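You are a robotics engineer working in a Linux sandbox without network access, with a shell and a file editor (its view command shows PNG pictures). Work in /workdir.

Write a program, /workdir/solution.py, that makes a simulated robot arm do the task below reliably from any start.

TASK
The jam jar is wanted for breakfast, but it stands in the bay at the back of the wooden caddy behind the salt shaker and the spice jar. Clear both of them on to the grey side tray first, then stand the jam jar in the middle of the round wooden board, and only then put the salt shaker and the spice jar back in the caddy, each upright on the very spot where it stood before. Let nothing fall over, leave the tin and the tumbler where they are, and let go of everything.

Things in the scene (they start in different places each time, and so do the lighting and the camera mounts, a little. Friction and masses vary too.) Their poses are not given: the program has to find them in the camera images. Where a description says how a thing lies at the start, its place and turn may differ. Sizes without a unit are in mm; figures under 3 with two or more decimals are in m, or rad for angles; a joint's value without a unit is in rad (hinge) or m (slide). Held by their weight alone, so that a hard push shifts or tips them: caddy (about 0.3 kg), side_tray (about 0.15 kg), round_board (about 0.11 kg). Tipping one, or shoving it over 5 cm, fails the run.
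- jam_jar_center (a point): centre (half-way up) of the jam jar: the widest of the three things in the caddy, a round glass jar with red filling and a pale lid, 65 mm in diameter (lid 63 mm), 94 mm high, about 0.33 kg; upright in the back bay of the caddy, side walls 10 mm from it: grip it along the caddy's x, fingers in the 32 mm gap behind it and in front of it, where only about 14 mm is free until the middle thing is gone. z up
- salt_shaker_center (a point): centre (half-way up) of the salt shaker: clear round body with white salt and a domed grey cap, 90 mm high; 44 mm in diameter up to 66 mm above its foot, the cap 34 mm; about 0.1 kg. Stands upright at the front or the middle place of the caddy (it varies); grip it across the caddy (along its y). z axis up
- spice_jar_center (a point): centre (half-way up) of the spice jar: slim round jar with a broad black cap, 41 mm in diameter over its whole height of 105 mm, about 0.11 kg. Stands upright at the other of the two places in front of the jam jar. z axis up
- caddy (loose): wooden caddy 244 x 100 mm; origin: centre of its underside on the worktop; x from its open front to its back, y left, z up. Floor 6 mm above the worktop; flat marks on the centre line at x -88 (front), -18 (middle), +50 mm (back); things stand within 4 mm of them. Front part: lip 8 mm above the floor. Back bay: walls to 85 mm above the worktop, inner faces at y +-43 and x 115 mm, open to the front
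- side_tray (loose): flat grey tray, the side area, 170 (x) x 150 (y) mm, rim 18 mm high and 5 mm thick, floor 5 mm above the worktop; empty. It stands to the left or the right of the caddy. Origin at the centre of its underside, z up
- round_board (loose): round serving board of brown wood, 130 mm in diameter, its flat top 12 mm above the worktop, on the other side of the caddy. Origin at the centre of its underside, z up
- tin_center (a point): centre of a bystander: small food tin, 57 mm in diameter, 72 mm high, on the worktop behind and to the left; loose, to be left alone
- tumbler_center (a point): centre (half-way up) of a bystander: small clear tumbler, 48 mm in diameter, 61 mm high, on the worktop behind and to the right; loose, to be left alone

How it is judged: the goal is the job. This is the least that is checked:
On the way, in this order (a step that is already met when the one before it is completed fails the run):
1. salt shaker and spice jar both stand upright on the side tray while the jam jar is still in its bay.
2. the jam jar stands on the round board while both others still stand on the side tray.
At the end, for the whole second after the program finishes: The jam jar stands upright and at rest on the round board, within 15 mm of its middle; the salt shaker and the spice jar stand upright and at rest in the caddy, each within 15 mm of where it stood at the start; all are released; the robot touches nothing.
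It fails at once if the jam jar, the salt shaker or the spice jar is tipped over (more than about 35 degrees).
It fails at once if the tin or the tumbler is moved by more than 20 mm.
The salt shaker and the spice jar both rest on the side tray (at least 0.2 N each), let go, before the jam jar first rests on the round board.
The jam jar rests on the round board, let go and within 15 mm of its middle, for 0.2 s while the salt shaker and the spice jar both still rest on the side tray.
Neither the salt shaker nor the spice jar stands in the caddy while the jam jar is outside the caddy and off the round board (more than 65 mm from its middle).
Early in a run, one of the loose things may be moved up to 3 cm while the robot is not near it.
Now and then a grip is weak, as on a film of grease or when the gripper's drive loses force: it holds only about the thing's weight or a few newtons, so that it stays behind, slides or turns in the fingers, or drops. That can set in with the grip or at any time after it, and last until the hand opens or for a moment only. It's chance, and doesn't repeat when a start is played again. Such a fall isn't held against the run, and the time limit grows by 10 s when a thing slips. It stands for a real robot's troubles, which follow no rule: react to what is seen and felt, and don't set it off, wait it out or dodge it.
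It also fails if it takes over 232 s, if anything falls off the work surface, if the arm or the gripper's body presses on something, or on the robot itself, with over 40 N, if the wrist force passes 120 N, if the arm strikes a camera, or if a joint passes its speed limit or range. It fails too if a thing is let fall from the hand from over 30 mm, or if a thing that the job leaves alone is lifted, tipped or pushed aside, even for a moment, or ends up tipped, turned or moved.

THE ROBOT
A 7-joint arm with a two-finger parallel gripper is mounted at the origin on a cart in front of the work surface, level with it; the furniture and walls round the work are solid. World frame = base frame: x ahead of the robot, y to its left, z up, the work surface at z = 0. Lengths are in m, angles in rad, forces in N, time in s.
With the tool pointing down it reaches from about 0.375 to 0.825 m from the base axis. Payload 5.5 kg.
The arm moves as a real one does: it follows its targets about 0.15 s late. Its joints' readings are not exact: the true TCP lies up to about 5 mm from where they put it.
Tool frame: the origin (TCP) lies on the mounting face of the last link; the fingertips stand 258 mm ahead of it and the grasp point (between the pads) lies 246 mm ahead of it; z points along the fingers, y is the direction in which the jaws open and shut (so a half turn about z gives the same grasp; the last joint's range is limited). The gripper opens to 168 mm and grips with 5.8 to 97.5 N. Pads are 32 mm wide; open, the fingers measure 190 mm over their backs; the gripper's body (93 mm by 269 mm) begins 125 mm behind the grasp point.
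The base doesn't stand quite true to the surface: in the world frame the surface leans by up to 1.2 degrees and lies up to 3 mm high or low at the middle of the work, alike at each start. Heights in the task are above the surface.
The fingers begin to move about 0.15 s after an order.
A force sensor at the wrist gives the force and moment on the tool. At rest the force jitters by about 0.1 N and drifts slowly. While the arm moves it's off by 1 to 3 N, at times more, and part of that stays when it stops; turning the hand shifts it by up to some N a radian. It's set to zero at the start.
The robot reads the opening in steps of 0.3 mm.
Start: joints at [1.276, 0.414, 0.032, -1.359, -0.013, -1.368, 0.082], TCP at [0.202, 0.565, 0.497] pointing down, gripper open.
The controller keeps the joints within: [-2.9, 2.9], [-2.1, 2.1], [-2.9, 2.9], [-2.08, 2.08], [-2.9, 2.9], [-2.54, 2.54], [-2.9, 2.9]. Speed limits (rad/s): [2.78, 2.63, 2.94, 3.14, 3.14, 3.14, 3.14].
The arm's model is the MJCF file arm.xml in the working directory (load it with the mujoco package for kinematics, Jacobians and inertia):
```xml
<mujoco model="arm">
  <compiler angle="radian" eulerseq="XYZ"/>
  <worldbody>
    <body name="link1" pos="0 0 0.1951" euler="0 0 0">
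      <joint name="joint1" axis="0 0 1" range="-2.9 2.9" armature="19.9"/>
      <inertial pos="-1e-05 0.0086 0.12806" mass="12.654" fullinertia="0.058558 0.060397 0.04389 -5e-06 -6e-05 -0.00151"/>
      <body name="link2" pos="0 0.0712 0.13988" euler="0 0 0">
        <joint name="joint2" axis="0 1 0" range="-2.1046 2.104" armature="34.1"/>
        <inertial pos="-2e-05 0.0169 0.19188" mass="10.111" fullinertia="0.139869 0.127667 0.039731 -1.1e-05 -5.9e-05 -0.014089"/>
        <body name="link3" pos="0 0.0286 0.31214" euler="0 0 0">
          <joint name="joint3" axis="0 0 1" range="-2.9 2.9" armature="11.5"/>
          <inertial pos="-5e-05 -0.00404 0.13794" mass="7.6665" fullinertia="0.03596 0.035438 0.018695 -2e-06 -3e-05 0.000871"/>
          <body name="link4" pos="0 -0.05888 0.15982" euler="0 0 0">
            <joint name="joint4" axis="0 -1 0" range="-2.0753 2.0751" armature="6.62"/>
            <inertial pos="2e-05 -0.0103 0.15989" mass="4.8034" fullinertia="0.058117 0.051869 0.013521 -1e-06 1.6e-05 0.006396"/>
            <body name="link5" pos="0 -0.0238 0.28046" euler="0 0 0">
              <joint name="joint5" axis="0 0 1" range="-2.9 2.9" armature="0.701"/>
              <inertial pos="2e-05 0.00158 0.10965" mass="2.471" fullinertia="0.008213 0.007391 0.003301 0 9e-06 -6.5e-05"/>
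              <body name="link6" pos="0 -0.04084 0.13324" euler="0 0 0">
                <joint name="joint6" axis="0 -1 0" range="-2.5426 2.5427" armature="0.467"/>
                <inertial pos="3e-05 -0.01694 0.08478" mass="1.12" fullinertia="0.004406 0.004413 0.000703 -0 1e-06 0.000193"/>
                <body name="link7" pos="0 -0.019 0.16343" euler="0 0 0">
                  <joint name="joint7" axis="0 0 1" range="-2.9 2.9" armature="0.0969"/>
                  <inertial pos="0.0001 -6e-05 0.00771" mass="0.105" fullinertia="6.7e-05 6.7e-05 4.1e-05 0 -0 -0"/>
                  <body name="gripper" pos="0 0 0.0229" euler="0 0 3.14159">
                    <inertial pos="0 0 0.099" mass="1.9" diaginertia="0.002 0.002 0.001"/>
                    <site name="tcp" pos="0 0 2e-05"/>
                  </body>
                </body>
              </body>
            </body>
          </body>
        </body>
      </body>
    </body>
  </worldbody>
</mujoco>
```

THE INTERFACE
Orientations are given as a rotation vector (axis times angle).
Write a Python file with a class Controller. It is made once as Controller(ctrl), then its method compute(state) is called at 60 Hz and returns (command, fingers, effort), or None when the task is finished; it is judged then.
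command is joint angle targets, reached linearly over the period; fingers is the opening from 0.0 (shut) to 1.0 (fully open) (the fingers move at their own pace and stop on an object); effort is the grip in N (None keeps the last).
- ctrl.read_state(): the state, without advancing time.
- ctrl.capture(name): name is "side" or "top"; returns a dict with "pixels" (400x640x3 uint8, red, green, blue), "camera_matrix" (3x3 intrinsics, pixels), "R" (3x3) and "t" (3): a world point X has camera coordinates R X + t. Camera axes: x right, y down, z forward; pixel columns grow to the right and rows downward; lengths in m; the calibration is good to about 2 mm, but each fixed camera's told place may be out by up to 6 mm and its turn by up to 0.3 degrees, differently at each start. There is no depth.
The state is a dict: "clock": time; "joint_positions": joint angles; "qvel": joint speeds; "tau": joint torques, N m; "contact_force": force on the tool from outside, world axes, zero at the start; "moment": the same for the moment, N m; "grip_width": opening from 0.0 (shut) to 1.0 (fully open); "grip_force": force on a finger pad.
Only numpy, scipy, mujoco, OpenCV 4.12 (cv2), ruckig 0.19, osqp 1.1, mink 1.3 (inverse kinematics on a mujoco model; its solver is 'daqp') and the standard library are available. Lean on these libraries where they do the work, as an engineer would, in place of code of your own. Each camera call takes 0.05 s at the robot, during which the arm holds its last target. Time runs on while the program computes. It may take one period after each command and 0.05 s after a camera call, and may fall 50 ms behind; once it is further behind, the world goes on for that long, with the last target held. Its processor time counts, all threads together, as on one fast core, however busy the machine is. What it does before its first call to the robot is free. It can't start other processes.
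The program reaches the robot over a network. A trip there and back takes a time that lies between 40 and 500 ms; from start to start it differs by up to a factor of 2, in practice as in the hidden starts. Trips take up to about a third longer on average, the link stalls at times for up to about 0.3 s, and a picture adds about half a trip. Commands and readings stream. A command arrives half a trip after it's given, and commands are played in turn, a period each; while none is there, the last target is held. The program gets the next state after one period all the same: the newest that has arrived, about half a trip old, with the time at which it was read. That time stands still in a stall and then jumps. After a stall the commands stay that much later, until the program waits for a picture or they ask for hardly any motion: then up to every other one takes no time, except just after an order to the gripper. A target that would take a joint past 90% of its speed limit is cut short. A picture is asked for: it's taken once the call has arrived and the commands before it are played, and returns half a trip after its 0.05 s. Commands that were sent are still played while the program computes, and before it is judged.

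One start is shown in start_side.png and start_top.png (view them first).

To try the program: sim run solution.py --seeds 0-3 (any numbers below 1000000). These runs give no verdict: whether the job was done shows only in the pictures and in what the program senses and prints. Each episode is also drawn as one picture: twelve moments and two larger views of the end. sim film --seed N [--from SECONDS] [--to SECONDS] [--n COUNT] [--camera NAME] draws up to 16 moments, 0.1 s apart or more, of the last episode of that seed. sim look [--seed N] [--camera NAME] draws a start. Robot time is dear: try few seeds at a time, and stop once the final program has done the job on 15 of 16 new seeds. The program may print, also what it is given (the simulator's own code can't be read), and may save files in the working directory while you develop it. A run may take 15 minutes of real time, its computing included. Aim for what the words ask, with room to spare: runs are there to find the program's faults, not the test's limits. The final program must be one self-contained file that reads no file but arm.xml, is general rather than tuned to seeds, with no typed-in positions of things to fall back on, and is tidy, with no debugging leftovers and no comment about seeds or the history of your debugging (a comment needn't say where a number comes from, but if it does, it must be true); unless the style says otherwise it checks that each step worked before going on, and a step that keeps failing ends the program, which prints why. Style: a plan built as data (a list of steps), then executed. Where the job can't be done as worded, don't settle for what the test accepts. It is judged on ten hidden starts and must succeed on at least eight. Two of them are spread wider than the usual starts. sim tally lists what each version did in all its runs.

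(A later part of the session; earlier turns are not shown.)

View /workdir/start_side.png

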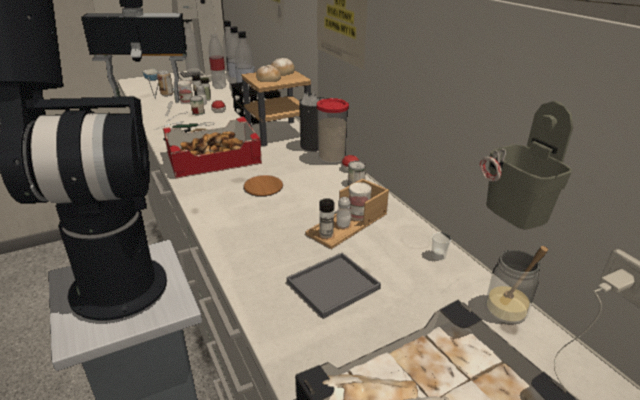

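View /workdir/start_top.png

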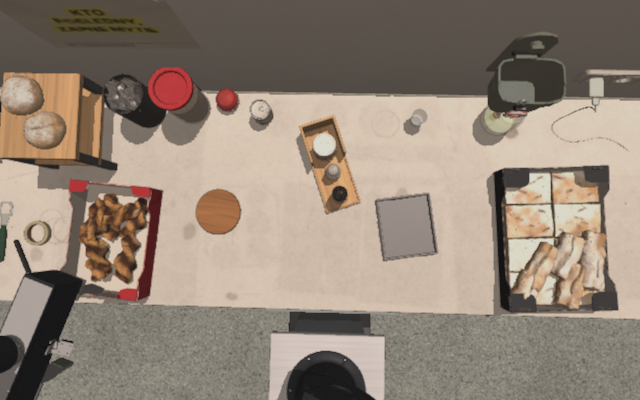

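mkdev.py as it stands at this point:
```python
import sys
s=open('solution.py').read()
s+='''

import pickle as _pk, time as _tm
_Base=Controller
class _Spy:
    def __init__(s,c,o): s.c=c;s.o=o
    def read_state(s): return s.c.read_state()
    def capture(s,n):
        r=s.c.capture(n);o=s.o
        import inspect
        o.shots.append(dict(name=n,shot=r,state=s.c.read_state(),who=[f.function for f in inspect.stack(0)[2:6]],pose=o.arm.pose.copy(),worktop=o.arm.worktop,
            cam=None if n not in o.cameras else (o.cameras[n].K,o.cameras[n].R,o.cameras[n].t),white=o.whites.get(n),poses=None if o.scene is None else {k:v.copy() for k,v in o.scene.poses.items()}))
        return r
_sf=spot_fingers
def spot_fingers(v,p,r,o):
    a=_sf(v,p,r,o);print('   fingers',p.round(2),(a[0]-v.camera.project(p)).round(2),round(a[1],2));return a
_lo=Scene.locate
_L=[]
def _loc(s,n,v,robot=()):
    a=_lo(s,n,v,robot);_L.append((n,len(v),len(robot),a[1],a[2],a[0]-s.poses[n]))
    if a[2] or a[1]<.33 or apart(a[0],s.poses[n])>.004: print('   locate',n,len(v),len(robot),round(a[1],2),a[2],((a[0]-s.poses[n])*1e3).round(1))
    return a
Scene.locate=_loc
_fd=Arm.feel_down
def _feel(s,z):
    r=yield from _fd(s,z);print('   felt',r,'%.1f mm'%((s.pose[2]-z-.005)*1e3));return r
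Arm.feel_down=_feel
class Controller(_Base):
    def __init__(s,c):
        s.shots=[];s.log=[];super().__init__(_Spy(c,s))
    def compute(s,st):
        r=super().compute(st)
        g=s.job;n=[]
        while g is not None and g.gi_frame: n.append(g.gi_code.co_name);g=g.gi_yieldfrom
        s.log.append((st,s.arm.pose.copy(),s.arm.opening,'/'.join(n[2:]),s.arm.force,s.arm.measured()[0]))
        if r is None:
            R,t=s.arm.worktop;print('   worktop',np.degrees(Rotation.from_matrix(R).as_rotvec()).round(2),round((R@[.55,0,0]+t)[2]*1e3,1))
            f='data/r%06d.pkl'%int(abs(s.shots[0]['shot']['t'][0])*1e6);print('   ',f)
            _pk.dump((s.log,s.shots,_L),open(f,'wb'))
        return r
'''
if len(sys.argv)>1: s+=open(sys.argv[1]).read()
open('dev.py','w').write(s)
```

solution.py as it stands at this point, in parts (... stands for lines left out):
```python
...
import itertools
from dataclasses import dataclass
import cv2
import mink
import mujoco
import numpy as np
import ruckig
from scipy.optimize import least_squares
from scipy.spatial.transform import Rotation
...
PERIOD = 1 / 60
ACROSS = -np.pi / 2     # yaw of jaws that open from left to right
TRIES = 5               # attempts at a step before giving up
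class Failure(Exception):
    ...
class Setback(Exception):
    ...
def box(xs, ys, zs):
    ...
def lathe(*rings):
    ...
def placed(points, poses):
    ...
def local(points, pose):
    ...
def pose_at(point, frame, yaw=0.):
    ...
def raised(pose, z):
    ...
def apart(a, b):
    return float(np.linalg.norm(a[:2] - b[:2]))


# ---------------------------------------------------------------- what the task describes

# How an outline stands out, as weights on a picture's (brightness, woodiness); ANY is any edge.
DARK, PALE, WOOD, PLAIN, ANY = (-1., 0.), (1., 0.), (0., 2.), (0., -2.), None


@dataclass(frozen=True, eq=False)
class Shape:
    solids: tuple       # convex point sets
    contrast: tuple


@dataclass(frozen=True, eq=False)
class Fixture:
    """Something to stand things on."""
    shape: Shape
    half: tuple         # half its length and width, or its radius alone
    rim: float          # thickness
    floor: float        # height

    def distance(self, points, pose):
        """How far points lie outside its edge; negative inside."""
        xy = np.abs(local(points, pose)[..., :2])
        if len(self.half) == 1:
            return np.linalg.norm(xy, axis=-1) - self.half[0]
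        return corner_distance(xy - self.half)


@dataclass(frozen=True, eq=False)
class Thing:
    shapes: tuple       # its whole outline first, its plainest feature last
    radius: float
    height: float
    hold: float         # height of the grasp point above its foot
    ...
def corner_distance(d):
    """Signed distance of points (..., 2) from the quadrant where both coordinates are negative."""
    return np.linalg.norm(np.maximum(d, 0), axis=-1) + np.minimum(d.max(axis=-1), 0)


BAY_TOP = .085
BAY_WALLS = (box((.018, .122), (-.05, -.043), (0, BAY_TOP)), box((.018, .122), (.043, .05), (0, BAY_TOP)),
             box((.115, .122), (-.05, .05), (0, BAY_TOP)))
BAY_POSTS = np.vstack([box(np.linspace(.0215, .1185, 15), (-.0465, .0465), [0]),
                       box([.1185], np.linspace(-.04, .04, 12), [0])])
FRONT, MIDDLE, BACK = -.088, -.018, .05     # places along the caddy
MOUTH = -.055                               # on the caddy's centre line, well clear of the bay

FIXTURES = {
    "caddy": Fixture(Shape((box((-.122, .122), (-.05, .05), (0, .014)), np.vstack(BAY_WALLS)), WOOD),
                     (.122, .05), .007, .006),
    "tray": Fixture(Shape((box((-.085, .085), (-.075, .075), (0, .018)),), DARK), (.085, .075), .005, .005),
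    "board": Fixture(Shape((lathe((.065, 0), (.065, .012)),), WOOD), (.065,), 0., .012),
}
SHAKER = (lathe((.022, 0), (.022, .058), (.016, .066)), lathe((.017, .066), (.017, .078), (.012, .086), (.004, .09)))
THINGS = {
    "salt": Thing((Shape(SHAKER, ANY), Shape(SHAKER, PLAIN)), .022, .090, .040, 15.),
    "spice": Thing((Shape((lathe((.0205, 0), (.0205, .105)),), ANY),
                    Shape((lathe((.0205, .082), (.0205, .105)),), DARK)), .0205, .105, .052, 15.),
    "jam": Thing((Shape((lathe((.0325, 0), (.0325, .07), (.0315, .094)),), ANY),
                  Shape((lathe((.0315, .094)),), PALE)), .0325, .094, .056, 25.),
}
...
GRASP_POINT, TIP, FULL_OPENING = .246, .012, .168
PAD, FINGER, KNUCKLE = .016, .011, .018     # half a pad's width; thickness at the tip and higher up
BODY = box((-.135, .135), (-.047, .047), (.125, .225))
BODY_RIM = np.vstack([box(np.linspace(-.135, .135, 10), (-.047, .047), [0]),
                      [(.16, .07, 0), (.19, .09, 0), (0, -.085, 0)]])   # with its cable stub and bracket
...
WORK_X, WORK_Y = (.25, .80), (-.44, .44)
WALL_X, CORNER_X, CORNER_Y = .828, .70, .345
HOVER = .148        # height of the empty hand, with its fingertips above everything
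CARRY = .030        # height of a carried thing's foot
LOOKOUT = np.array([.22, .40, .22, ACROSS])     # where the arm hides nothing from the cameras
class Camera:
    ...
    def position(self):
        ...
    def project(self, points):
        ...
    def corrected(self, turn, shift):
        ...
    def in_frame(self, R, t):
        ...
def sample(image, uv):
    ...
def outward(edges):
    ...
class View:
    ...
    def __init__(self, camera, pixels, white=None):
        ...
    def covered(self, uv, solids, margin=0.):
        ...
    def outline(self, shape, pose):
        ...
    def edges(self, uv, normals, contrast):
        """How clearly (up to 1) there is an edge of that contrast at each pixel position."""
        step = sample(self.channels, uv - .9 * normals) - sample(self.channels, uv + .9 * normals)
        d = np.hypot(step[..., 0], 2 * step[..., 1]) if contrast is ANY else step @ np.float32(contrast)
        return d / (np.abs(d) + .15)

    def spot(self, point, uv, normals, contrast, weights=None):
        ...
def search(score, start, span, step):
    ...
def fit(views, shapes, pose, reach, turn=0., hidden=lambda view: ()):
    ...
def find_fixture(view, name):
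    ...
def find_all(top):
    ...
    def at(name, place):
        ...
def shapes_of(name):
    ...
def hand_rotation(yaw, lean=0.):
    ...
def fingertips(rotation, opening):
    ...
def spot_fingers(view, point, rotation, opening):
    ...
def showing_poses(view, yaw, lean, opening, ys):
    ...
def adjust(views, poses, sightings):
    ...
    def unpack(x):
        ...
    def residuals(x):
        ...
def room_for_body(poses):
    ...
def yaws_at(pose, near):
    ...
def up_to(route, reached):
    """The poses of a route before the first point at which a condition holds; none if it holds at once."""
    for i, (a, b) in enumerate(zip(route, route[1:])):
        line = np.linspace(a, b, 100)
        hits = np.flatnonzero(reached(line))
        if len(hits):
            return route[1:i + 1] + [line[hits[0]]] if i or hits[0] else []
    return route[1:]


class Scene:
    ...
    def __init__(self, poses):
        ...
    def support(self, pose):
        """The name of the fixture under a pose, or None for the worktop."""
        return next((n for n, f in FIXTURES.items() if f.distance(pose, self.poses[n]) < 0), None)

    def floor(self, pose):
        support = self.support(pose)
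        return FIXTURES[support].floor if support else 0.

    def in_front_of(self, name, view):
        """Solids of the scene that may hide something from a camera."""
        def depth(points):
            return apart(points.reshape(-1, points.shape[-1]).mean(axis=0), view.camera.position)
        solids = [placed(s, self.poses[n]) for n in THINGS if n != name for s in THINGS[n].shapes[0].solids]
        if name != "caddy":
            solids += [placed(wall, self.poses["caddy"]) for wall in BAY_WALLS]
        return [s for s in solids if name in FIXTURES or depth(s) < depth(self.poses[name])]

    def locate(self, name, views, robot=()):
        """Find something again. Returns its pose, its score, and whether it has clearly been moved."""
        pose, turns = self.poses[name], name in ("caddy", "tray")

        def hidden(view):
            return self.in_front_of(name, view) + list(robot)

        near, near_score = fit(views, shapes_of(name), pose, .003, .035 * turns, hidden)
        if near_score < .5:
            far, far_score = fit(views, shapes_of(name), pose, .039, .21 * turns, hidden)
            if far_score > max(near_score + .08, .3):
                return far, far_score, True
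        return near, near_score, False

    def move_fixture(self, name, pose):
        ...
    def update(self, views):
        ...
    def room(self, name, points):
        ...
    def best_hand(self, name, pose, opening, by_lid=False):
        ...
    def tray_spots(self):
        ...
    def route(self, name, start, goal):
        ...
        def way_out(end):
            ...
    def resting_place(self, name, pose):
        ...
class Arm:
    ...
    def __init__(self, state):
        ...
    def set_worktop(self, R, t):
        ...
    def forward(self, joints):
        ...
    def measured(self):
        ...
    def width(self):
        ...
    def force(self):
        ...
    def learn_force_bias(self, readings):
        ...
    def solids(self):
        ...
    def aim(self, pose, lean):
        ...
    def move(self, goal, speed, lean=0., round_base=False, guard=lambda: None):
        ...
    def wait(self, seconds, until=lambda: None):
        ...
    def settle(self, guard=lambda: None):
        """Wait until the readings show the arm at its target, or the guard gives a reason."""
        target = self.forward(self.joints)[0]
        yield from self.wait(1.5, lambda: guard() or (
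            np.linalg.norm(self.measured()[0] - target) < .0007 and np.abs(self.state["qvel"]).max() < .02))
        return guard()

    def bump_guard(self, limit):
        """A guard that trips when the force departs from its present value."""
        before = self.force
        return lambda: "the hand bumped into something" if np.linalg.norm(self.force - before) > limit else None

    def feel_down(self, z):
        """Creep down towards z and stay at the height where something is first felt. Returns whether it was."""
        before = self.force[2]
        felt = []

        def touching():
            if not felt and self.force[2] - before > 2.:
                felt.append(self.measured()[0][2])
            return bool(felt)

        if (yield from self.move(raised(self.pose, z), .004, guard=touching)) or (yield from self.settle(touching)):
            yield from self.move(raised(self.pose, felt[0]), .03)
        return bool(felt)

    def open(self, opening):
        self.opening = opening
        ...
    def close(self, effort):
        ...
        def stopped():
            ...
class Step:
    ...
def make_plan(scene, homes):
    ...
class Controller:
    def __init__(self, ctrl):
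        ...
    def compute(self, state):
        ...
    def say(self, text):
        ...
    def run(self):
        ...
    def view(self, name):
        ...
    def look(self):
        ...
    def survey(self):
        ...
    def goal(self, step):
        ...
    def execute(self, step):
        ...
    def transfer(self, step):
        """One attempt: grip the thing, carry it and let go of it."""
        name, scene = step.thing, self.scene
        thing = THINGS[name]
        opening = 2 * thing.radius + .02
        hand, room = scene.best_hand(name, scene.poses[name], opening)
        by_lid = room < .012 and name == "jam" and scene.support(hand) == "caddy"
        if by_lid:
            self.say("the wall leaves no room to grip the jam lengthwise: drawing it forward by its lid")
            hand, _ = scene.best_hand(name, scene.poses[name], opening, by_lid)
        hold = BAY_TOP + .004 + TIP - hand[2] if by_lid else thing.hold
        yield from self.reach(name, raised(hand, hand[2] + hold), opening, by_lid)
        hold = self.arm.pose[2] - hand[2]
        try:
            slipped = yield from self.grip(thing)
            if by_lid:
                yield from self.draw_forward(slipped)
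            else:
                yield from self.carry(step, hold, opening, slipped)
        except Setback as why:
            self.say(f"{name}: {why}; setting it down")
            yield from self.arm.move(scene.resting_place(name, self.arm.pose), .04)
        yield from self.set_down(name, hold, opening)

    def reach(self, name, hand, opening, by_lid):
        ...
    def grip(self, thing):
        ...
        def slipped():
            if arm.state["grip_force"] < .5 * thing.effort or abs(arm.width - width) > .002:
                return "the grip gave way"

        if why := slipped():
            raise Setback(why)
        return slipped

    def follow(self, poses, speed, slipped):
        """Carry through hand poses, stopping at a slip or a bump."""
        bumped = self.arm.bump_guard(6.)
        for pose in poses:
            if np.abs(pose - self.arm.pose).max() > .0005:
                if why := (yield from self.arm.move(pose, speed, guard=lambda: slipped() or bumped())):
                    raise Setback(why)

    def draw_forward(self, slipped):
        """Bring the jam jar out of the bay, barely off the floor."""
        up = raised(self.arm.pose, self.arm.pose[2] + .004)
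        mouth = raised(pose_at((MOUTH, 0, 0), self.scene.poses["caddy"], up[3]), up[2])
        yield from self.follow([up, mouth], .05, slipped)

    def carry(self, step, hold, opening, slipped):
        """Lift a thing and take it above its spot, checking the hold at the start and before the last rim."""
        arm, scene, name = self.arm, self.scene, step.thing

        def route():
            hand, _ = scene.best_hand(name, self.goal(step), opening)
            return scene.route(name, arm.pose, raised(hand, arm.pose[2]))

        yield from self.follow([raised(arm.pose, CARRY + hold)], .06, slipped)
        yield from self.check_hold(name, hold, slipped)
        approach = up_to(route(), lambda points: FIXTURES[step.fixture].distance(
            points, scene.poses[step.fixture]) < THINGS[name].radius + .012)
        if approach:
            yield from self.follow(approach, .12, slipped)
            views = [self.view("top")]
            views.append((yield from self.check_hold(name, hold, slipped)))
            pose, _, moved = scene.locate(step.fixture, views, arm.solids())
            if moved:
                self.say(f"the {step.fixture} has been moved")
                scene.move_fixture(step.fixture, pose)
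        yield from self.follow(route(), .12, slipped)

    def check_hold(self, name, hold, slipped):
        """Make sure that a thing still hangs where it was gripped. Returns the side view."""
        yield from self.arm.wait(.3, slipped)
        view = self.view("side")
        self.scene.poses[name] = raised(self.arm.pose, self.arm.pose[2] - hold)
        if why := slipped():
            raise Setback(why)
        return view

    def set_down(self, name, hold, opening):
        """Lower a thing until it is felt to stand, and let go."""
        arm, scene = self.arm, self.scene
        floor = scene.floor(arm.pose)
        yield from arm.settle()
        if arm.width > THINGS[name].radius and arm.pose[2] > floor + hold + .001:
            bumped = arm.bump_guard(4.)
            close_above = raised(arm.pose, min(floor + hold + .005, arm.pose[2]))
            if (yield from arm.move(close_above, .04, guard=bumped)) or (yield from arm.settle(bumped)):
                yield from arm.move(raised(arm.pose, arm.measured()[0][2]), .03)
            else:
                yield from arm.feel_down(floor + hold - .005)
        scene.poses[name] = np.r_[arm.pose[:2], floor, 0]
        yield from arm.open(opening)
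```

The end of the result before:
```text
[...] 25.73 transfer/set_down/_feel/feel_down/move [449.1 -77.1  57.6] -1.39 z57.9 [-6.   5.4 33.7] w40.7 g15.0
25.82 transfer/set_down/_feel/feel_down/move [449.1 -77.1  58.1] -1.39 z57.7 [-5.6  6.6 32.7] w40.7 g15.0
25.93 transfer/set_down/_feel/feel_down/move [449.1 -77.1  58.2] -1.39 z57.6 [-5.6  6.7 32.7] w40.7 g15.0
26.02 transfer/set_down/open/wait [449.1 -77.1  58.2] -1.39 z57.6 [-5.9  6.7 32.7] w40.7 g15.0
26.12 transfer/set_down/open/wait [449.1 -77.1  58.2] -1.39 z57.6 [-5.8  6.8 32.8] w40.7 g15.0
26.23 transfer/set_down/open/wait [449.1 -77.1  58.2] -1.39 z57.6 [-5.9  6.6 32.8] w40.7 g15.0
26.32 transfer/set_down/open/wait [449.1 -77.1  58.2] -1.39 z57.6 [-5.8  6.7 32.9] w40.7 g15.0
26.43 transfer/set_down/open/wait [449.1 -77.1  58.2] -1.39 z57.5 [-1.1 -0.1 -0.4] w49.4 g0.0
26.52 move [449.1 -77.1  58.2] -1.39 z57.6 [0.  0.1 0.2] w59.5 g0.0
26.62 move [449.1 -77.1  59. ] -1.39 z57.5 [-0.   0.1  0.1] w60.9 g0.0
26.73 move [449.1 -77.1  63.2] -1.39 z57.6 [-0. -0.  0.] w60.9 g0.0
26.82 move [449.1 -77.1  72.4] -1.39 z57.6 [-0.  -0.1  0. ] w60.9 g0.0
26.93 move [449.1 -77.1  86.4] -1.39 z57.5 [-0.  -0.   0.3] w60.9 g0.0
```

```bash
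cd /workdir; python - <<'E'
s=open('solution.py').read()
def rep(a,b):
    global s
    assert s.count(a)==1,a
    s=s.replace(a,b)
rep('''        yield from self.follow([up, mouth], .05, slipped)
''','''        yield from self.lift(up, slipped)
        yield from self.follow([mouth], .05, slipped)
''')
rep('''        yield from self.follow([raised(arm.pose, CARRY + hold)], .06, slipped)
''','''        yield from self.lift(raised(arm.pose, CARRY + hold), slipped)
''')
rep('''    def follow(self, poses''','''    def lift(self, pose, slipped):
        if why := (yield from self.arm.move(pose, .06, guard=slipped)) or (yield from self.arm.settle(slipped)):
            raise Setback(why)

    def follow(self, poses''')
rep('''            yield from self.follow(approach, .12, slipped)
''','''            yield from self.follow(approach, .12, slipped)
            yield from arm.wait(.3, slipped)
''')
rep('''        yield from self.arm.wait(.3, slipped)
        view''','''        view''')
rep("raised(self.pose, z), .004, guard","raised(self.pose, z), .0025, guard")
rep("min(floor + hold + .005, arm.pose[2])","min(floor + hold + .004, arm.pose[2])")
rep('''            else:
                yield from arm.feel_down(floor''','''            else:
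                arm.effort = THINGS[name].effort / 2
                yield from arm.feel_down(floor''')
open('solution.py','w').write(s)
E
python mkdev.py; sim run dev.py --seeds 1 & sim run dev.py --seeds 4; wait
```

```text
seed 1: stopped at 23.73 s: the program stopped with an error, or used up its computing time (23.73 s, 0.9 s of it while the program computed)
  peaks (forces smoothed over 0.04 s; joint_speed as a share of its limit): {'wrist_N': 9.49, 'joint_speed': 0.47}
  printed:
    Traceback (most recent call last):
      File "/workdir/dev.py", line 966, in compute
        r=super().compute(st)
      File "/workdir/dev.py", line 721, in compute
        next(self.job)
        ~~~~^^^^^^^^^^
      File "/workdir/dev.py", line 734, in run
        yield from self.execute(step)
      File "/workdir/dev.py", line 804, in execute
        yield from self.transfer(step)
      File "/workdir/dev.py", line 830, in transfer
        yield from self.carry(step, hold, opening, slipped)
      File "/workdir/dev.py", line 898, in carry
        yield from self.check_hold(name, hold, slipped)
    TypeError: 'View' object is not iterable
       fingers [0.6  0.24 0.16] [-3.17  0.92] 0.68
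       fingers [0.5  0.06 0.16] [-2.92  0.83] 0.67
       fingers [ 0.62 -0.14  0.16] [-2.5   1.42] 0.68
       fingers [ 0.56 -0.12  0.16] [ 2.33 -0.5 ] 0.62
       fingers [0.46 0.04 0.16] [2.58 0.08] 0.73
       locate tray 2 0 0.7 True [ -9.  -18.7   0.    0. ]
seed 4: stopped at 24.76 s: the program stopped with an error, or used up its computing time (24.76 s, 0.79 s of it while the program computed)
  peaks (forces smoothed over 0.04 s; joint_speed as a share of its limit): {'wrist_N': 5.96, 'joint_speed': 0.43}
  printed:
    Traceback (most recent call last):
      File "/workdir/dev.py", line 966, in compute
        r=super().compute(st)
      File "/workdir/dev.py", line 721, in compute
        next(self.job)
        ~~~~^^^^^^^^^^
      File "/workdir/dev.py", line 734, in run
        yield from self.execute(step)
      File "/workdir/dev.py", line 804, in execute
        yield from self.transfer(step)
      File "/workdir/dev.py", line 830, in transfer
        yield from self.carry(step, hold, opening, slipped)
      File "/workdir/dev.py", line 898, in carry
        yield from self.check_hold(name, hold, slipped)
    TypeError: 'View' object is not iterable
       fingers [0.54 0.12 0.16] [-1.5   1.17] 0.55
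       fingers [0.54 0.08 0.16] [-1.08  1.58] 0.56
       fingers [ 0.44 -0.18  0.16] [-1.83  1.67] 0.66
       fingers [ 0.44 -0.12  0.16] [0.58 0.08] 0.69
       fingers [0.48 0.12 0.16] [ 0.25 -0.42] 0.74
       locate tray 2 0 0.69 True [-9.  15.7  0.   0. ]
       locate salt 1 7 0.37 False [4.7 8.7 0.  0. ]
seed 1 drawn, picture: /workdir/pics/film_24_1.png
1 run
seed 4 drawn, picture: /workdir/pics/film_25_4.png
1 run
```

```bash
cd /workdir; sed -i 's/        yield from self.check_hold(name, hold, slipped)/        self.check_hold(name, hold, slipped)/; s/views.append((yield from self.check_hold(name, hold, slipped)))/views.append(self.check_hold(name, hold, slipped))/' solution.py; python mkdev.py; sim run dev.py --seeds 1 ; sim run dev.py --seeds 4
```

```text
seed 1: ran (57.54 s, 0.98 s of it while the program computed)
  peaks (forces smoothed over 0.04 s; joint_speed as a share of its limit): {'wrist_N': 18.22, 'joint_speed': 0.48}
  printed:
       fingers [0.6  0.24 0.16] [-3.17  0.92] 0.68
       fingers [0.5  0.06 0.16] [-2.92  0.83] 0.67
       fingers [ 0.62 -0.14  0.16] [-2.5   1.42] 0.68
       fingers [ 0.56 -0.12  0.16] [ 2.33 -0.5 ] 0.62
       fingers [0.46 0.04 0.16] [2.58 0.08] 0.73
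       locate tray 2 0 0.7 True [ -9.  -18.7   0.    0. ]
       felt True 1.0 mm
      35.6 s  the spice stands on the tray, 2 mm from its spot
       locate salt 1 7 0.45 False [3.3 3.  0.  0. ]
       felt True 1.2 mm
       locate salt 2 0 0.15 False [-2.3  0.3  0.   0. ]
      56.0 s  giving up: cannot see the salt standing anywhere near where it was
       worktop [ 0.69 -0.01  0.  ] -5.8
        data/r015134.pkl
seed 1 drawn, picture: /workdir/pics/film_26_1.png
1 run
seed 4: ran (62.43 s, 1.06 s of it while the program computed)
  peaks (forces smoothed over 0.04 s; joint_speed as a share of its limit): {'wrist_N': 17.41, 'joint_speed': 0.43}
  printed:
       fingers [0.54 0.12 0.16] [-1.42  1.08] 0.55
       fingers [0.54 0.08 0.16] [-1.    1.67] 0.56
       fingers [ 0.44 -0.18  0.16] [-1.83  1.75] 0.66
       fingers [ 0.44 -0.12  0.16] [0.58 0.17] 0.69
       fingers [0.48 0.12 0.16] [ 0.25 -0.42] 0.74
       locate tray 2 0 0.69 True [-8.7 16.   0.   3.9]
       locate salt 1 7 0.37 False [4.3 8.3 0.  0. ]
       felt True 0.8 mm
       locate salt 2 0 0.2 False [-2.7 -3.3  0.   0. ]
      39.1 s  the salt stands on the tray, 4 mm from its spot
       felt True 0.6 mm
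       locate salt 2 0 0.2 False [ 0.  -0.3  0.   0. ]
      60.8 s  giving up: cannot see the salt standing anywhere near where it was
       worktop [ 0.61 -0.03  0.  ] -3.3
        data/r018995.pkl
seed 4 drawn, picture: /workdir/pics/film_27_4.png
1 run
```

```bash
cd /workdir; cat > sv.py <<'E'
from solution import *
import pickle,sys
def mk(s):
    c=Camera(*s['cam']);v=View(c,s['shot']['pixels'],s['white']);v.pixels=s['shot']['pixels'];return v
def crop(v,c,w,h,f,pts=()):
    u=v.camera.project(np.array(c));x0,y0=int(u[0])-w//2,int(u[1])-h//2
    P=cv2.copyMakeBorder(v.pixels,200,200,200,200,0)
    im=cv2.resize(P[y0+200:y0+200+h,x0+200:x0+200+w,::-1],None,fx=f,fy=f,interpolation=cv2.INTER_CUBIC)
    for q in pts: cv2.circle(im,tuple(((q-[x0,y0]+.5)*f).astype(int)),1,(0,0,255),-1)
    return im
def grid(ims,n):
    ims=ims+[ims[0]*0]*(-len(ims)%n);return np.vstack([np.hstack(ims[i:i+n]) for i in range(0,len(ims),n)])
if __name__=='__main__':
    ims=[]
    for r in sys.argv[1:]:
        log,shots,L=pickle.load(open('data/r%s.pkl'%r,'rb'))
        for s in shots:
            if s['who'][0]=='check_hold': ims.append(crop(mk(s),s['pose'][:3],64,80,5))
        for s in shots[-2:]:
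            v=mk(s);p=s['poses']['salt'];ims.append(crop(v,p[:3]+[0,0,.04],64,80,5,v.camera.project(placed(v.outline(THINGS['salt'].shapes[0],p)[0],p))))
    cv2.imwrite('pics/z.png',grid(ims,6))
E
python sv.py 015134 018995
```

View /workdir/pics/z.png

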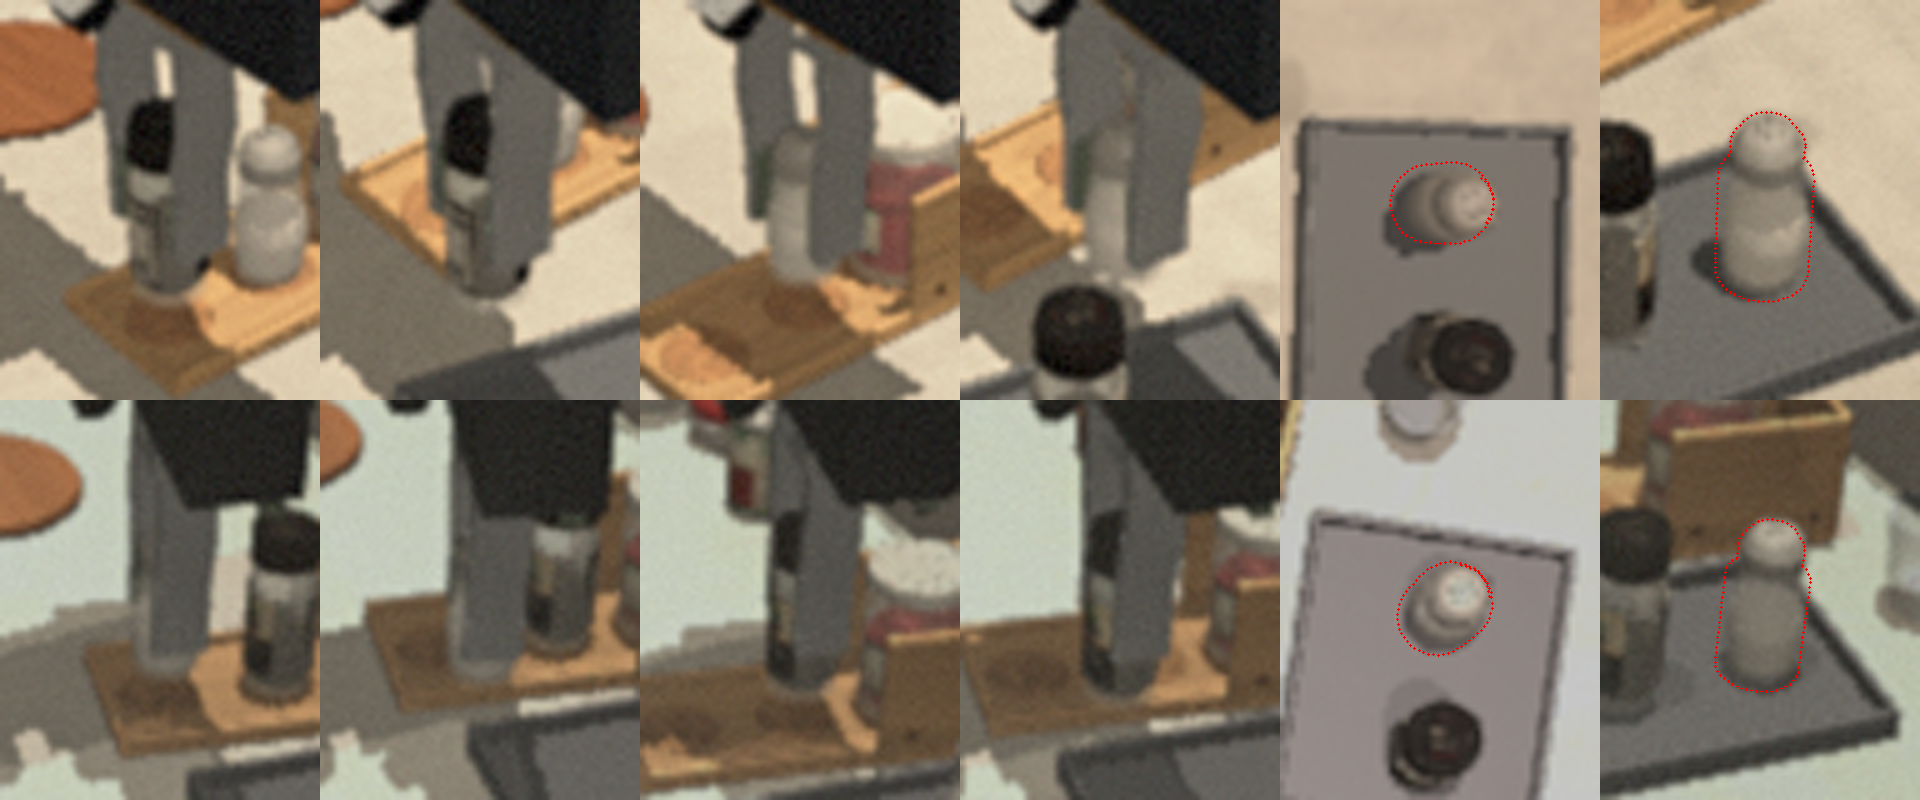

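```bash
cd /workdir; python - <<'E'
s=open('solution.py').read()
def rep(a,b):
    global s
    assert s.count(a)==1,a
    s=s.replace(a,b)
rep('''Thing((Shape(SHAKER, ANY), Shape(SHAKER, PLAIN)), .022, .090, .040, 15.),''','''Thing((Shape(SHAKER, ANY), Shape(SHAKER[1:], ANY), Shape(SHAKER, PLAIN)), .022, .10, .040, 15.),''')
rep(".0205, .105, .052, 15.)",".0205, .11, .052, 15.)")
rep(".0325, .094, .056, 25.)",".0325, .33, .056, 25.)")
rep("    height: float\n","    mass: float\n")
rep('''        d = np.hypot(step[..., 0], 2 * step[..., 1]) if contrast is ANY else step @ np.float32(contrast)''',
'''        d = np.hypot(1.5 * step[..., 0], 2 * step[..., 1]) if contrast is ANY else step @ np.float32(contrast)''')
rep('''        pose, turns = self.poses[name], name in ("caddy", "tray")
''','''        pose, turns = self.poses[name], name in ("caddy", "tray")
        on_wood = self.support(pose) in ("caddy", "board")
        shapes = [s for s in shapes_of(name) if on_wood or s.contrast is not PLAIN]
''')
rep("fit(views, shapes_of(name), pose, .003,","fit(views, shapes, pose, .003,")
rep("fit(views, shapes_of(name), pose, .039,","fit(views, shapes, pose, .039,")
i=s.index("    def lift(self");j=s.index("    def set_down")
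s=s[:i]+'''    def follow(self, poses, speed, slipped, bump=6.):
        """Carry through hand poses, stopping at a slip or a bump."""
        bumped = self.arm.bump_guard(bump)
        for pose in poses:
            if np.abs(pose - self.arm.pose).max() > .0005:
                if why := (yield from self.arm.move(pose, speed, guard=lambda: slipped() or bumped())):
                    raise Setback(why)

    def weigh(self, name, z, unloaded, slipped):
        """Come down to z, just above the ground. A thing that has slid in the fingers then stands on it."""
        arm = self.arm
        yield from self.follow([raised(arm.pose, z)], .06, slipped, bump=np.inf)
        yield from arm.settle(slipped)
        weight = unloaded - (yield from arm.steady_force())
        if why := slipped():
            raise Setback(why)
        if weight < .3 * 9.81 * THINGS[name].mass:
            raise Setback("it has slid down in the fingers")

    def lift(self, name, unloaded, slipped):
        """Lift a thing just off the ground and make sure that it has come along."""
        start = self.arm.pose
        yield from self.follow([raised(start, start[2] + .009)], .06, slipped, bump=np.inf)
        yield from self.weigh(name, start[2] + .005, unloaded, slipped)

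    def carry(self, step, hold, opening, unloaded, slipped):
        """Take a thing above its spot, checking the hold and the fixture's place just short of its rim."""
        arm, scene, name = self.arm, self.scene, step.thing
        radius, z = THINGS[name].radius, CARRY + hold

        def route():
            hand, _ = scene.best_hand(name, self.goal(step), opening)
            return scene.route(name, raised(arm.pose, z), raised(hand, z))

        approach = up_to(route(), lambda points: FIXTURES[step.fixture].distance(
            points, scene.poses[step.fixture]) < radius + .03)
        if approach:
            yield from self.follow(approach, .12, slipped)
            yield from arm.wait(.25, slipped)
            views = [self.view("top"), self.view("side")]
            pose, _, moved = scene.locate(step.fixture, views, arm.solids())
            if moved:
                self.say(f"the {step.fixture} has been moved")
                scene.move_fixture(step.fixture, pose)
            yield from self.weigh(name, scene.highest_under(arm.pose, radius) + hold + .008, unloaded, slipped)
        yield from self.follow(route(), .12, slipped)

'''+s[j:]
rep("return route[1:i + 1] + [line[hits[0]]] if i or hits[0] else []\n    return route[1:]","return route[:i + 1] + [line[hits[0]]] if i or hits[0] else []\n    return route")
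rep('''        try:
            slipped = yield from self.grip(thing)
            if by_lid:
                yield from self.draw_forward(slipped)
            else:
                yield from self.carry(step, hold, opening, slipped)
''','''        unloaded = yield from self.arm.steady_force()
        try:
            slipped = yield from self.grip(thing)
            yield from self.lift(name, unloaded, slipped)
            if by_lid:
                mouth = pose_at((MOUTH, 0, 0), scene.poses["caddy"], hand[3])
                yield from self.follow([raised(mouth, self.arm.pose[2])], .05, slipped)
            else:
                yield from self.carry(step, hold, opening, unloaded, slipped)
''')
rep('''    def bump_guard(''','''    def steady_force(self):
        """The upward force on the hand, averaged over a moment."""
        readings = []
        yield from self.wait(.2, lambda: readings.append(self.force[2]))
        return np.mean(readings)

    def bump_guard(''')
rep('''    def in_front_of(''','''    def highest_under(self, pose, radius):
        """The height of the highest floor or rim under a disc."""
        heights = [0.]
        for name, fixture in FIXTURES.items():
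            distance = fixture.distance(pose, self.poses[name])
            if distance < radius + .004:
                inside = distance < -(radius + fixture.rim + .002)
                heights.append(fixture.floor if inside else fixture.shape.solids[0][:, 2].max())
        return max(heights)

    def in_front_of(''')
open('solution.py','w').write(s)
s=open('mkdev.py').read()
rep("class Controller(_Base):",'''_st=Arm.steady_force
_W=[]
def _steady(s):
    r=yield from _st(s);_W.append(round(float(r),2));return r
Arm.steady_force=_steady
class Controller(_Base):''')
rep("print('   ',f)","print('   ',f,_W)")
open('mkdev.py','w').write(s)
E
python mkdev.py; sim run dev.py --seeds 1 ; sim run dev.py --seeds 4
```

```text
seed 1: ran (138.62 s, 1.56 s of it while the program computed)
  peaks (forces smoothed over 0.04 s; joint_speed as a share of its limit): {'wrist_N': 18.5, 'joint_speed': 0.48}
  printed:
       fingers [0.6  0.24 0.16] [-3.08  0.92] 0.68
       fingers [0.5  0.06 0.16] [-3.    0.83] 0.67
       fingers [ 0.62 -0.14  0.16] [-2.5   1.42] 0.68
       fingers [ 0.56 -0.12  0.16] [ 2.33 -0.5 ] 0.62
       fingers [0.46 0.04 0.16] [2.58 0.08] 0.73
       locate tray 2 0 0.7 True [ -9.  -18.7   0.    0. ]
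       felt True 0.8 mm
      38.0 s  the spice stands on the tray, 3 mm from its spot
       felt True 0.9 mm
      61.9 s  the salt stands on the tray, 2 mm from its spot
       locate board 2 7 0.53 False [ 4.3 -1.7  0.   0. ]
       felt True -1.0 mm
      89.0 s  the jam stands on the board, 4 mm from its spot
       felt True -0.9 mm
     113.7 s  the salt stands on the caddy, 2 mm from its spot
       felt True -0.8 mm
     136.8 s  the spice stands on the caddy, 1 mm from its spot
     136.8 s  done
       worktop [ 0.69 -0.01  0.  ] -5.8
        data/r015134.pkl [-0.04, -0.98, -1.08, 0.09, -1.16, -0.96, 0.35, -3.47, -3.47, 0.37, -0.96, -0.97, 0.03, -0.87, -0.93]
seed 1 drawn, picture: /workdir/pics/film_28_1.png
1 run
seed 4: ran (162.98 s, 1.77 s of it while the program computed)
  peaks (forces smoothed over 0.04 s; joint_speed as a share of its limit): {'wrist_N': 18.82, 'joint_speed': 0.43}
  printed:
       fingers [0.54 0.12 0.16] [-1.42  1.08] 0.55
       fingers [0.54 0.08 0.16] [-1.    1.58] 0.56
       fingers [ 0.44 -0.18  0.16] [-1.83  1.75] 0.66
       fingers [ 0.44 -0.12  0.16] [0.58 0.17] 0.69
       fingers [0.48 0.12 0.16] [ 0.25 -0.42] 0.74
       locate tray 2 0 0.69 True [-8.7 16.   0.   3.9]
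       felt True 0.5 mm
      41.3 s  the salt stands on the tray, 4 mm from its spot
       felt True 0.3 mm
       locate spice 2 0 0.6 False [-2.  -4.7  0.   0. ]
      66.1 s  the spice stands on the tray, 5 mm from its spot
      66.1 s  the wall leaves no room to grip the jam lengthwise: drawing it forward by its lid
       felt False -5.0 mm
       felt True -0.2 mm
       locate jam 2 0 0.54 False [-0.3 -4.   0.   0. ]
       felt True 0.4 mm
     110.9 s  the jam stands on the board, 4 mm from its spot
       felt True -0.6 mm
       locate spice 2 0 0.7 False [ 1.  -4.3  0.   0. ]
     135.8 s  the spice stands on the caddy, 4 mm from its spot
       locate salt 1 7 0.45 False [3.7 2.  0.  0. ]
       felt True -0.6 mm
     161.1 s  the salt stands on the caddy, 4 mm from its spot
     161.1 s  done
       worktop [ 0.61 -0.03  0.  ] -3.3
        data/r018995.pkl [0.31, -0.9, -0.9, -0.0, -0.82, -1.0, 0.39, -3.51, 0.08, -3.39, -3.34, -0.0, -1.05, -1.05, 0.27, -0.76, -0.8]
seed 4 drawn, picture: /workdir/pics/film_29_4.png
1 run
```

View /workdir/pics/film_29_4.png

```bash
cd /workdir; cat > ph.py <<'E'
import pickle,sys,numpy as np,itertools
np.set_printoptions(precision=1,suppress=True,linewidth=200)
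log,shots,L=pickle.load(open('data/r%s.pkl'%sys.argv[1],'rb'));a,b=float(sys.argv[2]),float(sys.argv[3])
G=[(k,list(g)) for k,g in itertools.groupby(log,lambda e:e[3])]
for (k,g),(k2,g2) in zip(G,G[1:]):
    t=g[0][0]['clock']
    if a<=t<=b:
        F=np.array([e[4] for e in g]);print('%6.1f %4.1f'%(t,g2[0][0]['clock']-t),k[-48:].ljust(48),g[-1][1][:3]*1e3,'%.2f'%g[-1][1][3],F.min(0),F.max(0),'w%.1f g%.1f'%(g[-1][0]['grip_width']*168,min(e[0]['grip_force'] for e in g)))
E
python ph.py 018995 41 112
```

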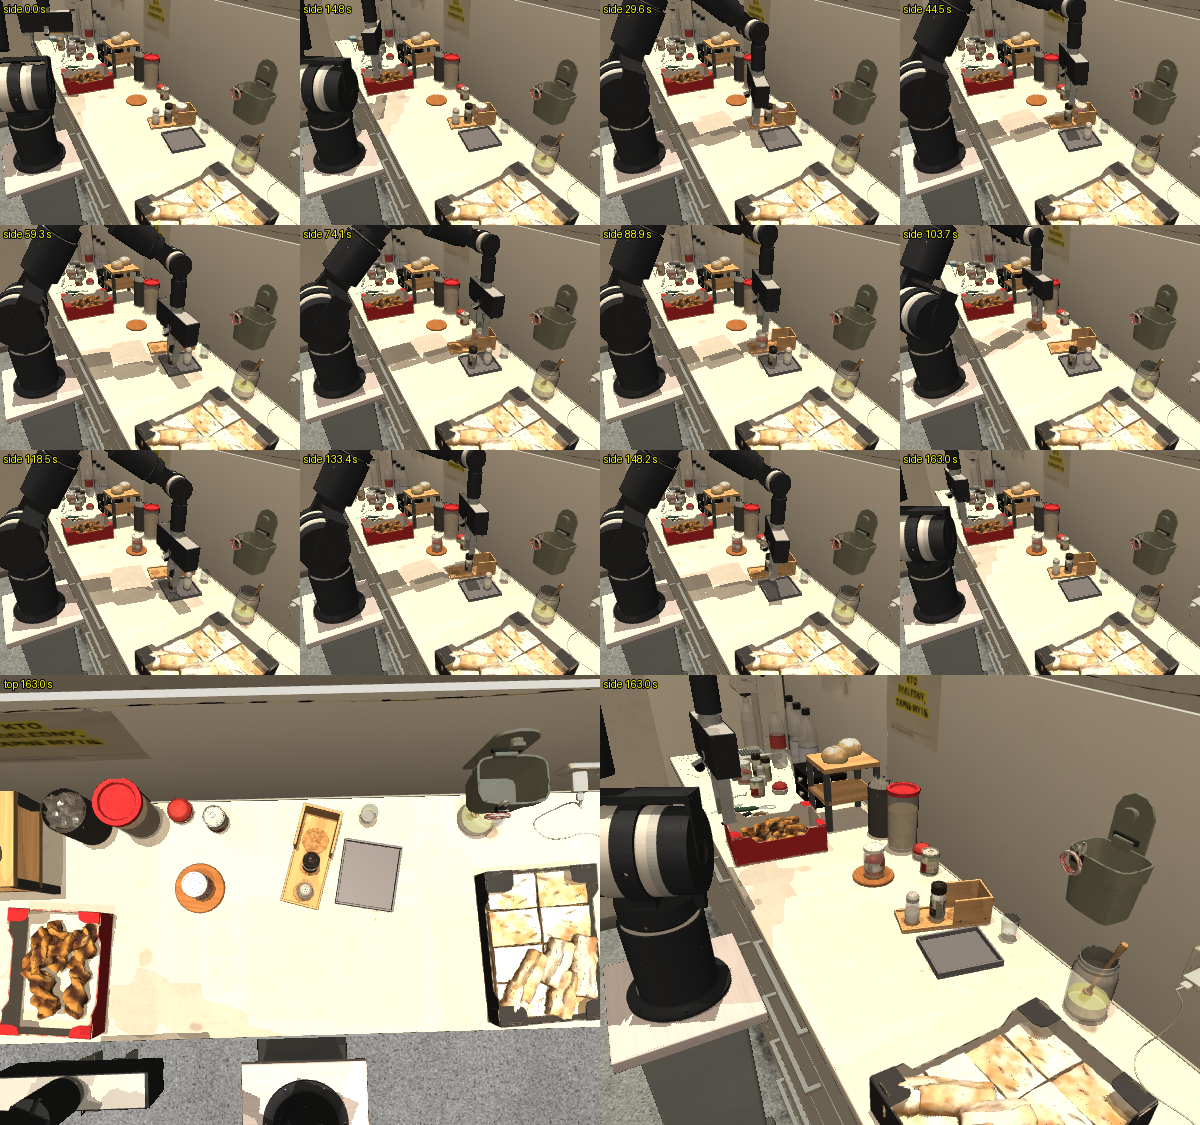

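```text
  43.0  0.2 transfer/reach/wait                              [648.4 -27.1 148. ] -1.85 [-0.5 -4.  -1.7] [ 2.4 -0.3  0. ] w60.9 g0.0
  43.2  0.6 transfer/reach/open/wait                         [648.4 -27.1 148. ] -1.85 [ 0.3  0.2 -0.1] [ 0.3  0.2 -0.1] w60.9 g0.0
  43.8  1.9 transfer/reach/move                              [648.4 -27.1  58. ] -1.85 [-1.  -0.4 -0.6] [0.7 0.6 1. ] w60.9 g0.0
  45.7  0.7 transfer/reach/settle/wait                       [648.4 -27.1  58. ] -1.85 [-0.4 -0.6 -0.9] [0.4 0.2 0.4] w60.9 g0.0
  46.4  0.2 transfer/_steady/steady_force/wait               [648.4 -27.1  58. ] -1.85 [-0.3 -0.3 -0.2] [-0.1  0.1  0.1] w60.9 g0.0
  46.6  0.9 transfer/grip/close/wait                         [648.4 -27.1  58. ] -1.85 [-0.3 -0.3 -0.6] [0.5 1.  0.5] w40.7 g0.0
  47.4  0.7 transfer/lift/follow/move                        [648.4 -27.1  67. ] -1.85 [-0.2 -0.3  0.2] [ 0.  -0.   0.5] w40.7 g15.0
  48.1  0.5 transfer/lift/weigh/follow/move                  [648.4 -27.1  63. ] -1.85 [-0.6 -0.5 -2. ] [1.3 0.2 0.5] w40.7 g15.0
  48.6  0.7 transfer/lift/weigh/settle/wait                  [648.4 -27.1  63. ] -1.85 [-0.4 -0.4 -1.3] [ 0.5  0.2 -0.6] w40.7 g15.0
  49.4  0.2 transfer/lift/weigh/_steady/steady_force/wait    [648.4 -27.1  63. ] -1.85 [ 0.  -0.3 -1. ] [ 0.4  0.1 -0.6] w40.7 g15.0
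  49.6  2.5 transfer/carry/follow/move                       [604.3 -51.   82. ] -1.81 [-1.  -0.8 -2.8] [ 1.8  1.6 -0.2] w40.7 g15.0
  52.0  0.2 transfer/carry/wait                              [604.3 -51.   82. ] -1.81 [-0.1 -0.9 -1.6] [ 0.9  1.  -0.3] w40.7 g15.0
  52.3  1.8 transfer/carry/weigh/follow/move                 [604.3 -51.   74. ] -1.81 [-0.4 -0.3 -1.3] [ 0.4  0.2 -0.8] w40.7 g15.0
  54.1  0.4 transfer/carry/weigh/settle/wait                 [604.3 -51.   74. ] -1.81 [-0.2 -0.5 -1.4] [ 0.5  0.3 -0.5] w40.7 g15.0
  54.5  0.2 transfer/carry/weigh/_steady/steady_force/wait   [604.3 -51.   74. ] -1.81 [-0.3 -0.1 -1.3] [ 0.2  0.2 -0.7] w40.7 g15.0
  54.7  2.1 transfer/carry/follow/move                       [ 579.  -173.8   82. ] -1.66 [-1.  -0.9 -2.3] [ 1.1  1.2 -0.6] w40.7 g15.0
  56.9  0.6 transfer/set_down/settle/wait                    [ 579.  -173.8   82. ] -1.66 [-1.  -0.9 -1.6] [ 0.2  0.2 -0.5] w40.7 g15.0
  57.5  1.1 transfer/set_down/move                           [ 579.  -173.8   61. ] -1.66 [-0.4 -0.5 -1.3] [ 0.8  0.3 -0.4] w40.7 g15.0
  58.6  0.3 transfer/set_down/settle/wait                    [ 579.  -173.8   61. ] -1.66 [-0.4 -0.5 -1.3] [ 0.3  0.3 -0.7] w40.7 g15.0
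  58.9  2.5 transfer/set_down/_feel/feel_down/move           [ 579.  -173.8   57.3] -1.66 [-3.8 -0.2 -1.1] [ 0.3  1.8 17.6] w40.7 g7.5
  61.4  0.7 transfer/set_down/open/wait                      [ 579.  -173.8   57.3] -1.66 [-3.8 -0.5 -0.3] [ 0.7  2.  18.1] w58.6 g0.0
  62.1  1.0 move                                             [ 579.  -173.8  148. ] -1.66 [-1.1 -1.2 -1.5] [1.2 0.7 0.6] w60.9 g0.0
  63.2  1.8 look/move                                        [220. 400. 220.] -1.57 [-1.1 -4.9 -1.8] [3.8 2.6 1.4] w60.9 g0.0
  65.0  3.0 transfer/reach/move                              [714.1 -45.3 148. ] -1.76 [-3.6 -0.8 -2.5] [3.6 3.6 1.7] w85.0 g0.0
  68.0  0.2 transfer/reach/wait                              [714.1 -45.3 148. ] -1.76 [ 0.3 -4.2 -1.8] [ 2.9  0.1 -0.2] w85.0 g0.0
  68.2  0.6 transfer/reach/open/wait                         [714.1 -45.3 148. ] -1.76 [-0.   0.1  0.1] [-0.   0.1  0.1] w85.0 g0.0
  68.8  1.2 transfer/reach/move                              [714.1 -45.3 106. ] -1.76 [-0.9 -0.7 -0.5] [0.8 0.2 1.2] w85.0 g0.0
  70.0  0.4 transfer/reach/settle/wait                       [714.1 -45.3 106. ] -1.76 [-0.3 -0.7 -0.7] [0.4 0.3 0.1] w85.0 g0.0
  70.4  2.1 transfer/reach/_feel/feel_down/move              [714.1 -45.3 101. ] -1.76 [-0.4 -0.4 -0.1] [0.3 0.2 0.5] w85.0 g0.0
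  72.5  0.2 transfer/reach/_feel/feel_down/settle/wait       [714.1 -45.3 101. ] -1.76 [ 0.  -0.2  0.2] [0.3 0.2 0.5] w85.0 g0.0
  72.7  0.2 transfer/_steady/steady_force/wait               [714.1 -45.3 101. ] -1.76 [-0.  -0.3  0.3] [0.2 0.1 0.5] w85.0 g0.0
  72.9  0.9 transfer/grip/close/wait                         [714.1 -45.3 101. ] -1.76 [-0.5 -4.1 -1.1] [1.5 0.2 2.3] w62.8 g0.0
  73.7  0.7 transfer/lift/follow/move                        [714.1 -45.3 110. ] -1.76 [-0.  -0.4 -0.4] [ 0.3 -0.1 -0. ] w62.8 g25.0
  74.4  0.5 transfer/lift/weigh/follow/move                  [714.1 -45.3 106. ] -1.76 [-0.6 -0.4 -4.3] [ 1.9  0.4 -0.1] w62.8 g25.0
  75.0  0.8 transfer/lift/weigh/settle/wait                  [714.1 -45.3 106. ] -1.76 [-0.7 -0.5 -3.8] [ 0.4  0.4 -3.1] w62.8 g25.0
  75.7  0.2 transfer/lift/weigh/_steady/steady_force/wait    [714.1 -45.3 106. ] -1.76 [-0.2 -0.3 -3.7] [ 0.1  0.1 -3.4] w62.8 g25.0
  75.9  2.7 transfer/follow/move                             [611.1 -18.  106. ] -1.76 [-0.4 -0.7 -4.3] [ 0.8  0.6 -2.4] w62.8 g25.0
  78.6  0.4 transfer/set_down/settle/wait                    [611.1 -18.  106. ] -1.76 [-0.7 -0.5 -3.9] [ 0.2  0.4 -3.2] w62.8 g25.0
  79.0  0.4 transfer/set_down/move                           [611.1 -18.  105. ] -1.76 [ 0.1 -0.2 -3.4] [ 0.4  0.2 -3.1] w62.8 g25.0
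  79.4  0.4 transfer/set_down/settle/wait                    [611.1 -18.  105. ] -1.76 [-0.5 -0.3 -3.5] [ 0.4  0.  -3.1] w62.8 g25.0
  79.8  2.7 transfer/set_down/_feel/feel_down/move           [611.1 -18.  100.8] -1.76 [-4.3 -0.4 -3.6] [ 0.4  0.5 18. ] w63.1 g12.5
  82.5  0.7 transfer/set_down/open/wait                      [611.1 -18.  100.8] -1.76 [-4.5 -0.2 -1. ] [ 1.2  0.6 18.6] w82.2 g0.0
  83.2  0.8 move                                             [611.1 -18.  148. ] -1.76 [-0.7 -0.3 -2.1] [1.  0.6 0.3] w85.0 g0.0
  84.0  1.6 look/move                                        [220. 400. 220.] -1.57 [-0.9 -4.3 -2. ] [3.1 2.6 1.8] w85.0 g0.0
  85.6  2.9 transfer/reach/move                              [610.8 -22.  148. ] -1.85 [-3.6 -1.2 -1.6] [2.1 3.1 2.6] w85.0 g0.0
  88.5  0.2 transfer/reach/wait                              [610.8 -22.  148. ] -1.85 [ 0.7 -4.2 -2. ] [ 2.3 -0.6  0.1] w85.0 g0.0
  88.7  0.6 transfer/reach/open/wait                         [610.8 -22.  148. ] -1.85 [-0.  -0.1 -0.1] [-0.  -0.1 -0.1] w85.0 g0.0
  89.3  1.8 transfer/reach/move                              [610.8 -22.   62. ] -1.85 [-0.7 -0.9 -0.9] [0.7 0.6 1.3] w85.0 g0.0
  91.1  0.5 transfer/reach/settle/wait                       [610.8 -22.   62. ] -1.85 [-0.7 -0.4 -0.6] [0.4 0.5 0.5] w85.0 g0.0
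  91.6  0.2 transfer/_steady/steady_force/wait               [610.8 -22.   62. ] -1.85 [-0.  -0.3 -0.1] [0.2 0.1 0.2] w85.0 g0.0
  91.8  0.9 transfer/grip/close/wait                         [610.8 -22.   62. ] -1.85 [-0.8 -0.6 -0. ] [0.3 2.7 1.1] w63.7 g0.0
  92.7  0.7 transfer/lift/follow/move                        [610.8 -22.   71. ] -1.85 [-0.5 -0.7 -0.5] [0.2 0.2 1. ] w62.6 g21.7
  93.4  0.5 transfer/lift/weigh/follow/move                  [610.8 -22.   67. ] -1.85 [-0.5 -0.4 -4.2] [1.9 0.6 0.3] w62.6 g25.0
  93.9  0.8 transfer/lift/weigh/settle/wait                  [610.8 -22.   67. ] -1.85 [-0.6 -0.1 -3.6] [ 0.5  0.3 -3.1] w62.6 g25.0
  94.7  0.2 transfer/lift/weigh/_steady/steady_force/wait    [610.8 -22.   67. ] -1.85 [-0.2 -0.2 -3.6] [ 0.3  0.2 -3.2] w62.6 g25.0
  94.9  2.5 transfer/carry/follow/move                       [603.6 128.   86. ] -1.70 [-1.1 -1.4 -4.5] [ 1.6  0.9 -2.6] w62.6 g25.0
  97.4  0.2 transfer/carry/wait                              [603.6 128.   86. ] -1.70 [-0.7  0.  -3.8] [ 0.7  1.1 -2.9] w62.6 g25.0
  97.7  2.1 transfer/carry/weigh/follow/move                 [603.6 128.   64. ] -1.70 [-1.1 -0.5 -3.7] [ 0.7  0.3 -2.7] w62.6 g25.0
  99.8  0.3 transfer/carry/weigh/settle/wait                 [603.6 128.   64. ] -1.70 [-0.3 -0.3 -3.9] [ 0.8  0.9 -2.8] w62.6 g25.0
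 100.1  0.2 transfer/carry/weigh/_steady/steady_force/wait   [603.6 128.   64. ] -1.70 [-0.  -0.2 -3.6] [ 0.3  0.2 -3.2] w62.6 g25.0
 100.3  2.4 transfer/carry/follow/move                       [597.7 253.   86. ] -1.57 [-0.9 -1.1 -5.1] [ 1.4  0.5 -2.4] w62.6 g25.0
 102.7  0.4 transfer/set_down/settle/wait                    [597.7 253.   86. ] -1.57 [-0.6 -0.  -4.2] [ 0.4  1.1 -3. ] w62.6 g25.0
 103.0  0.9 transfer/set_down/move                           [597.7 253.   72. ] -1.57 [-0.8 -0.5 -3.6] [ 0.6  0.5 -3. ] w62.6 g25.0
 104.0  0.3 transfer/set_down/settle/wait                    [597.7 253.   72. ] -1.57 [-0.5 -0.4 -4. ] [ 0.8  0.4 -3.3] w62.6 g25.0
 104.3  2.5 transfer/set_down/_feel/feel_down/move           [597.7 253.   68.4] -1.57 [-1.5 -2.9 -3.7] [ 0.6  0.5 14.5] w62.6 g12.5
 106.8  0.7 transfer/set_down/open/wait                      [597.7 253.   68.4] -1.57 [-1.9 -2.9 -0.9] [ 0.8  1.1 14.7] w82.8 g0.0
 107.5  1.0 move                                             [597.7 253.  148. ] -1.57 [-0.7 -1.1 -2.3] [1.  1.3 0.3] w85.0 g0.0
 108.5  1.3 look/move                                        [220. 400. 220.] -1.57 [-2.6 -2.9 -2. ] [4.  3.  2.1] w85.0 g0.0
 109.8  3.0 transfer/reach/move                              [ 577.  -178.2  148. ] -1.66 [-3.4 -1.1 -1.8] [2.9 3.  1.3] w60.9 g0.0
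```

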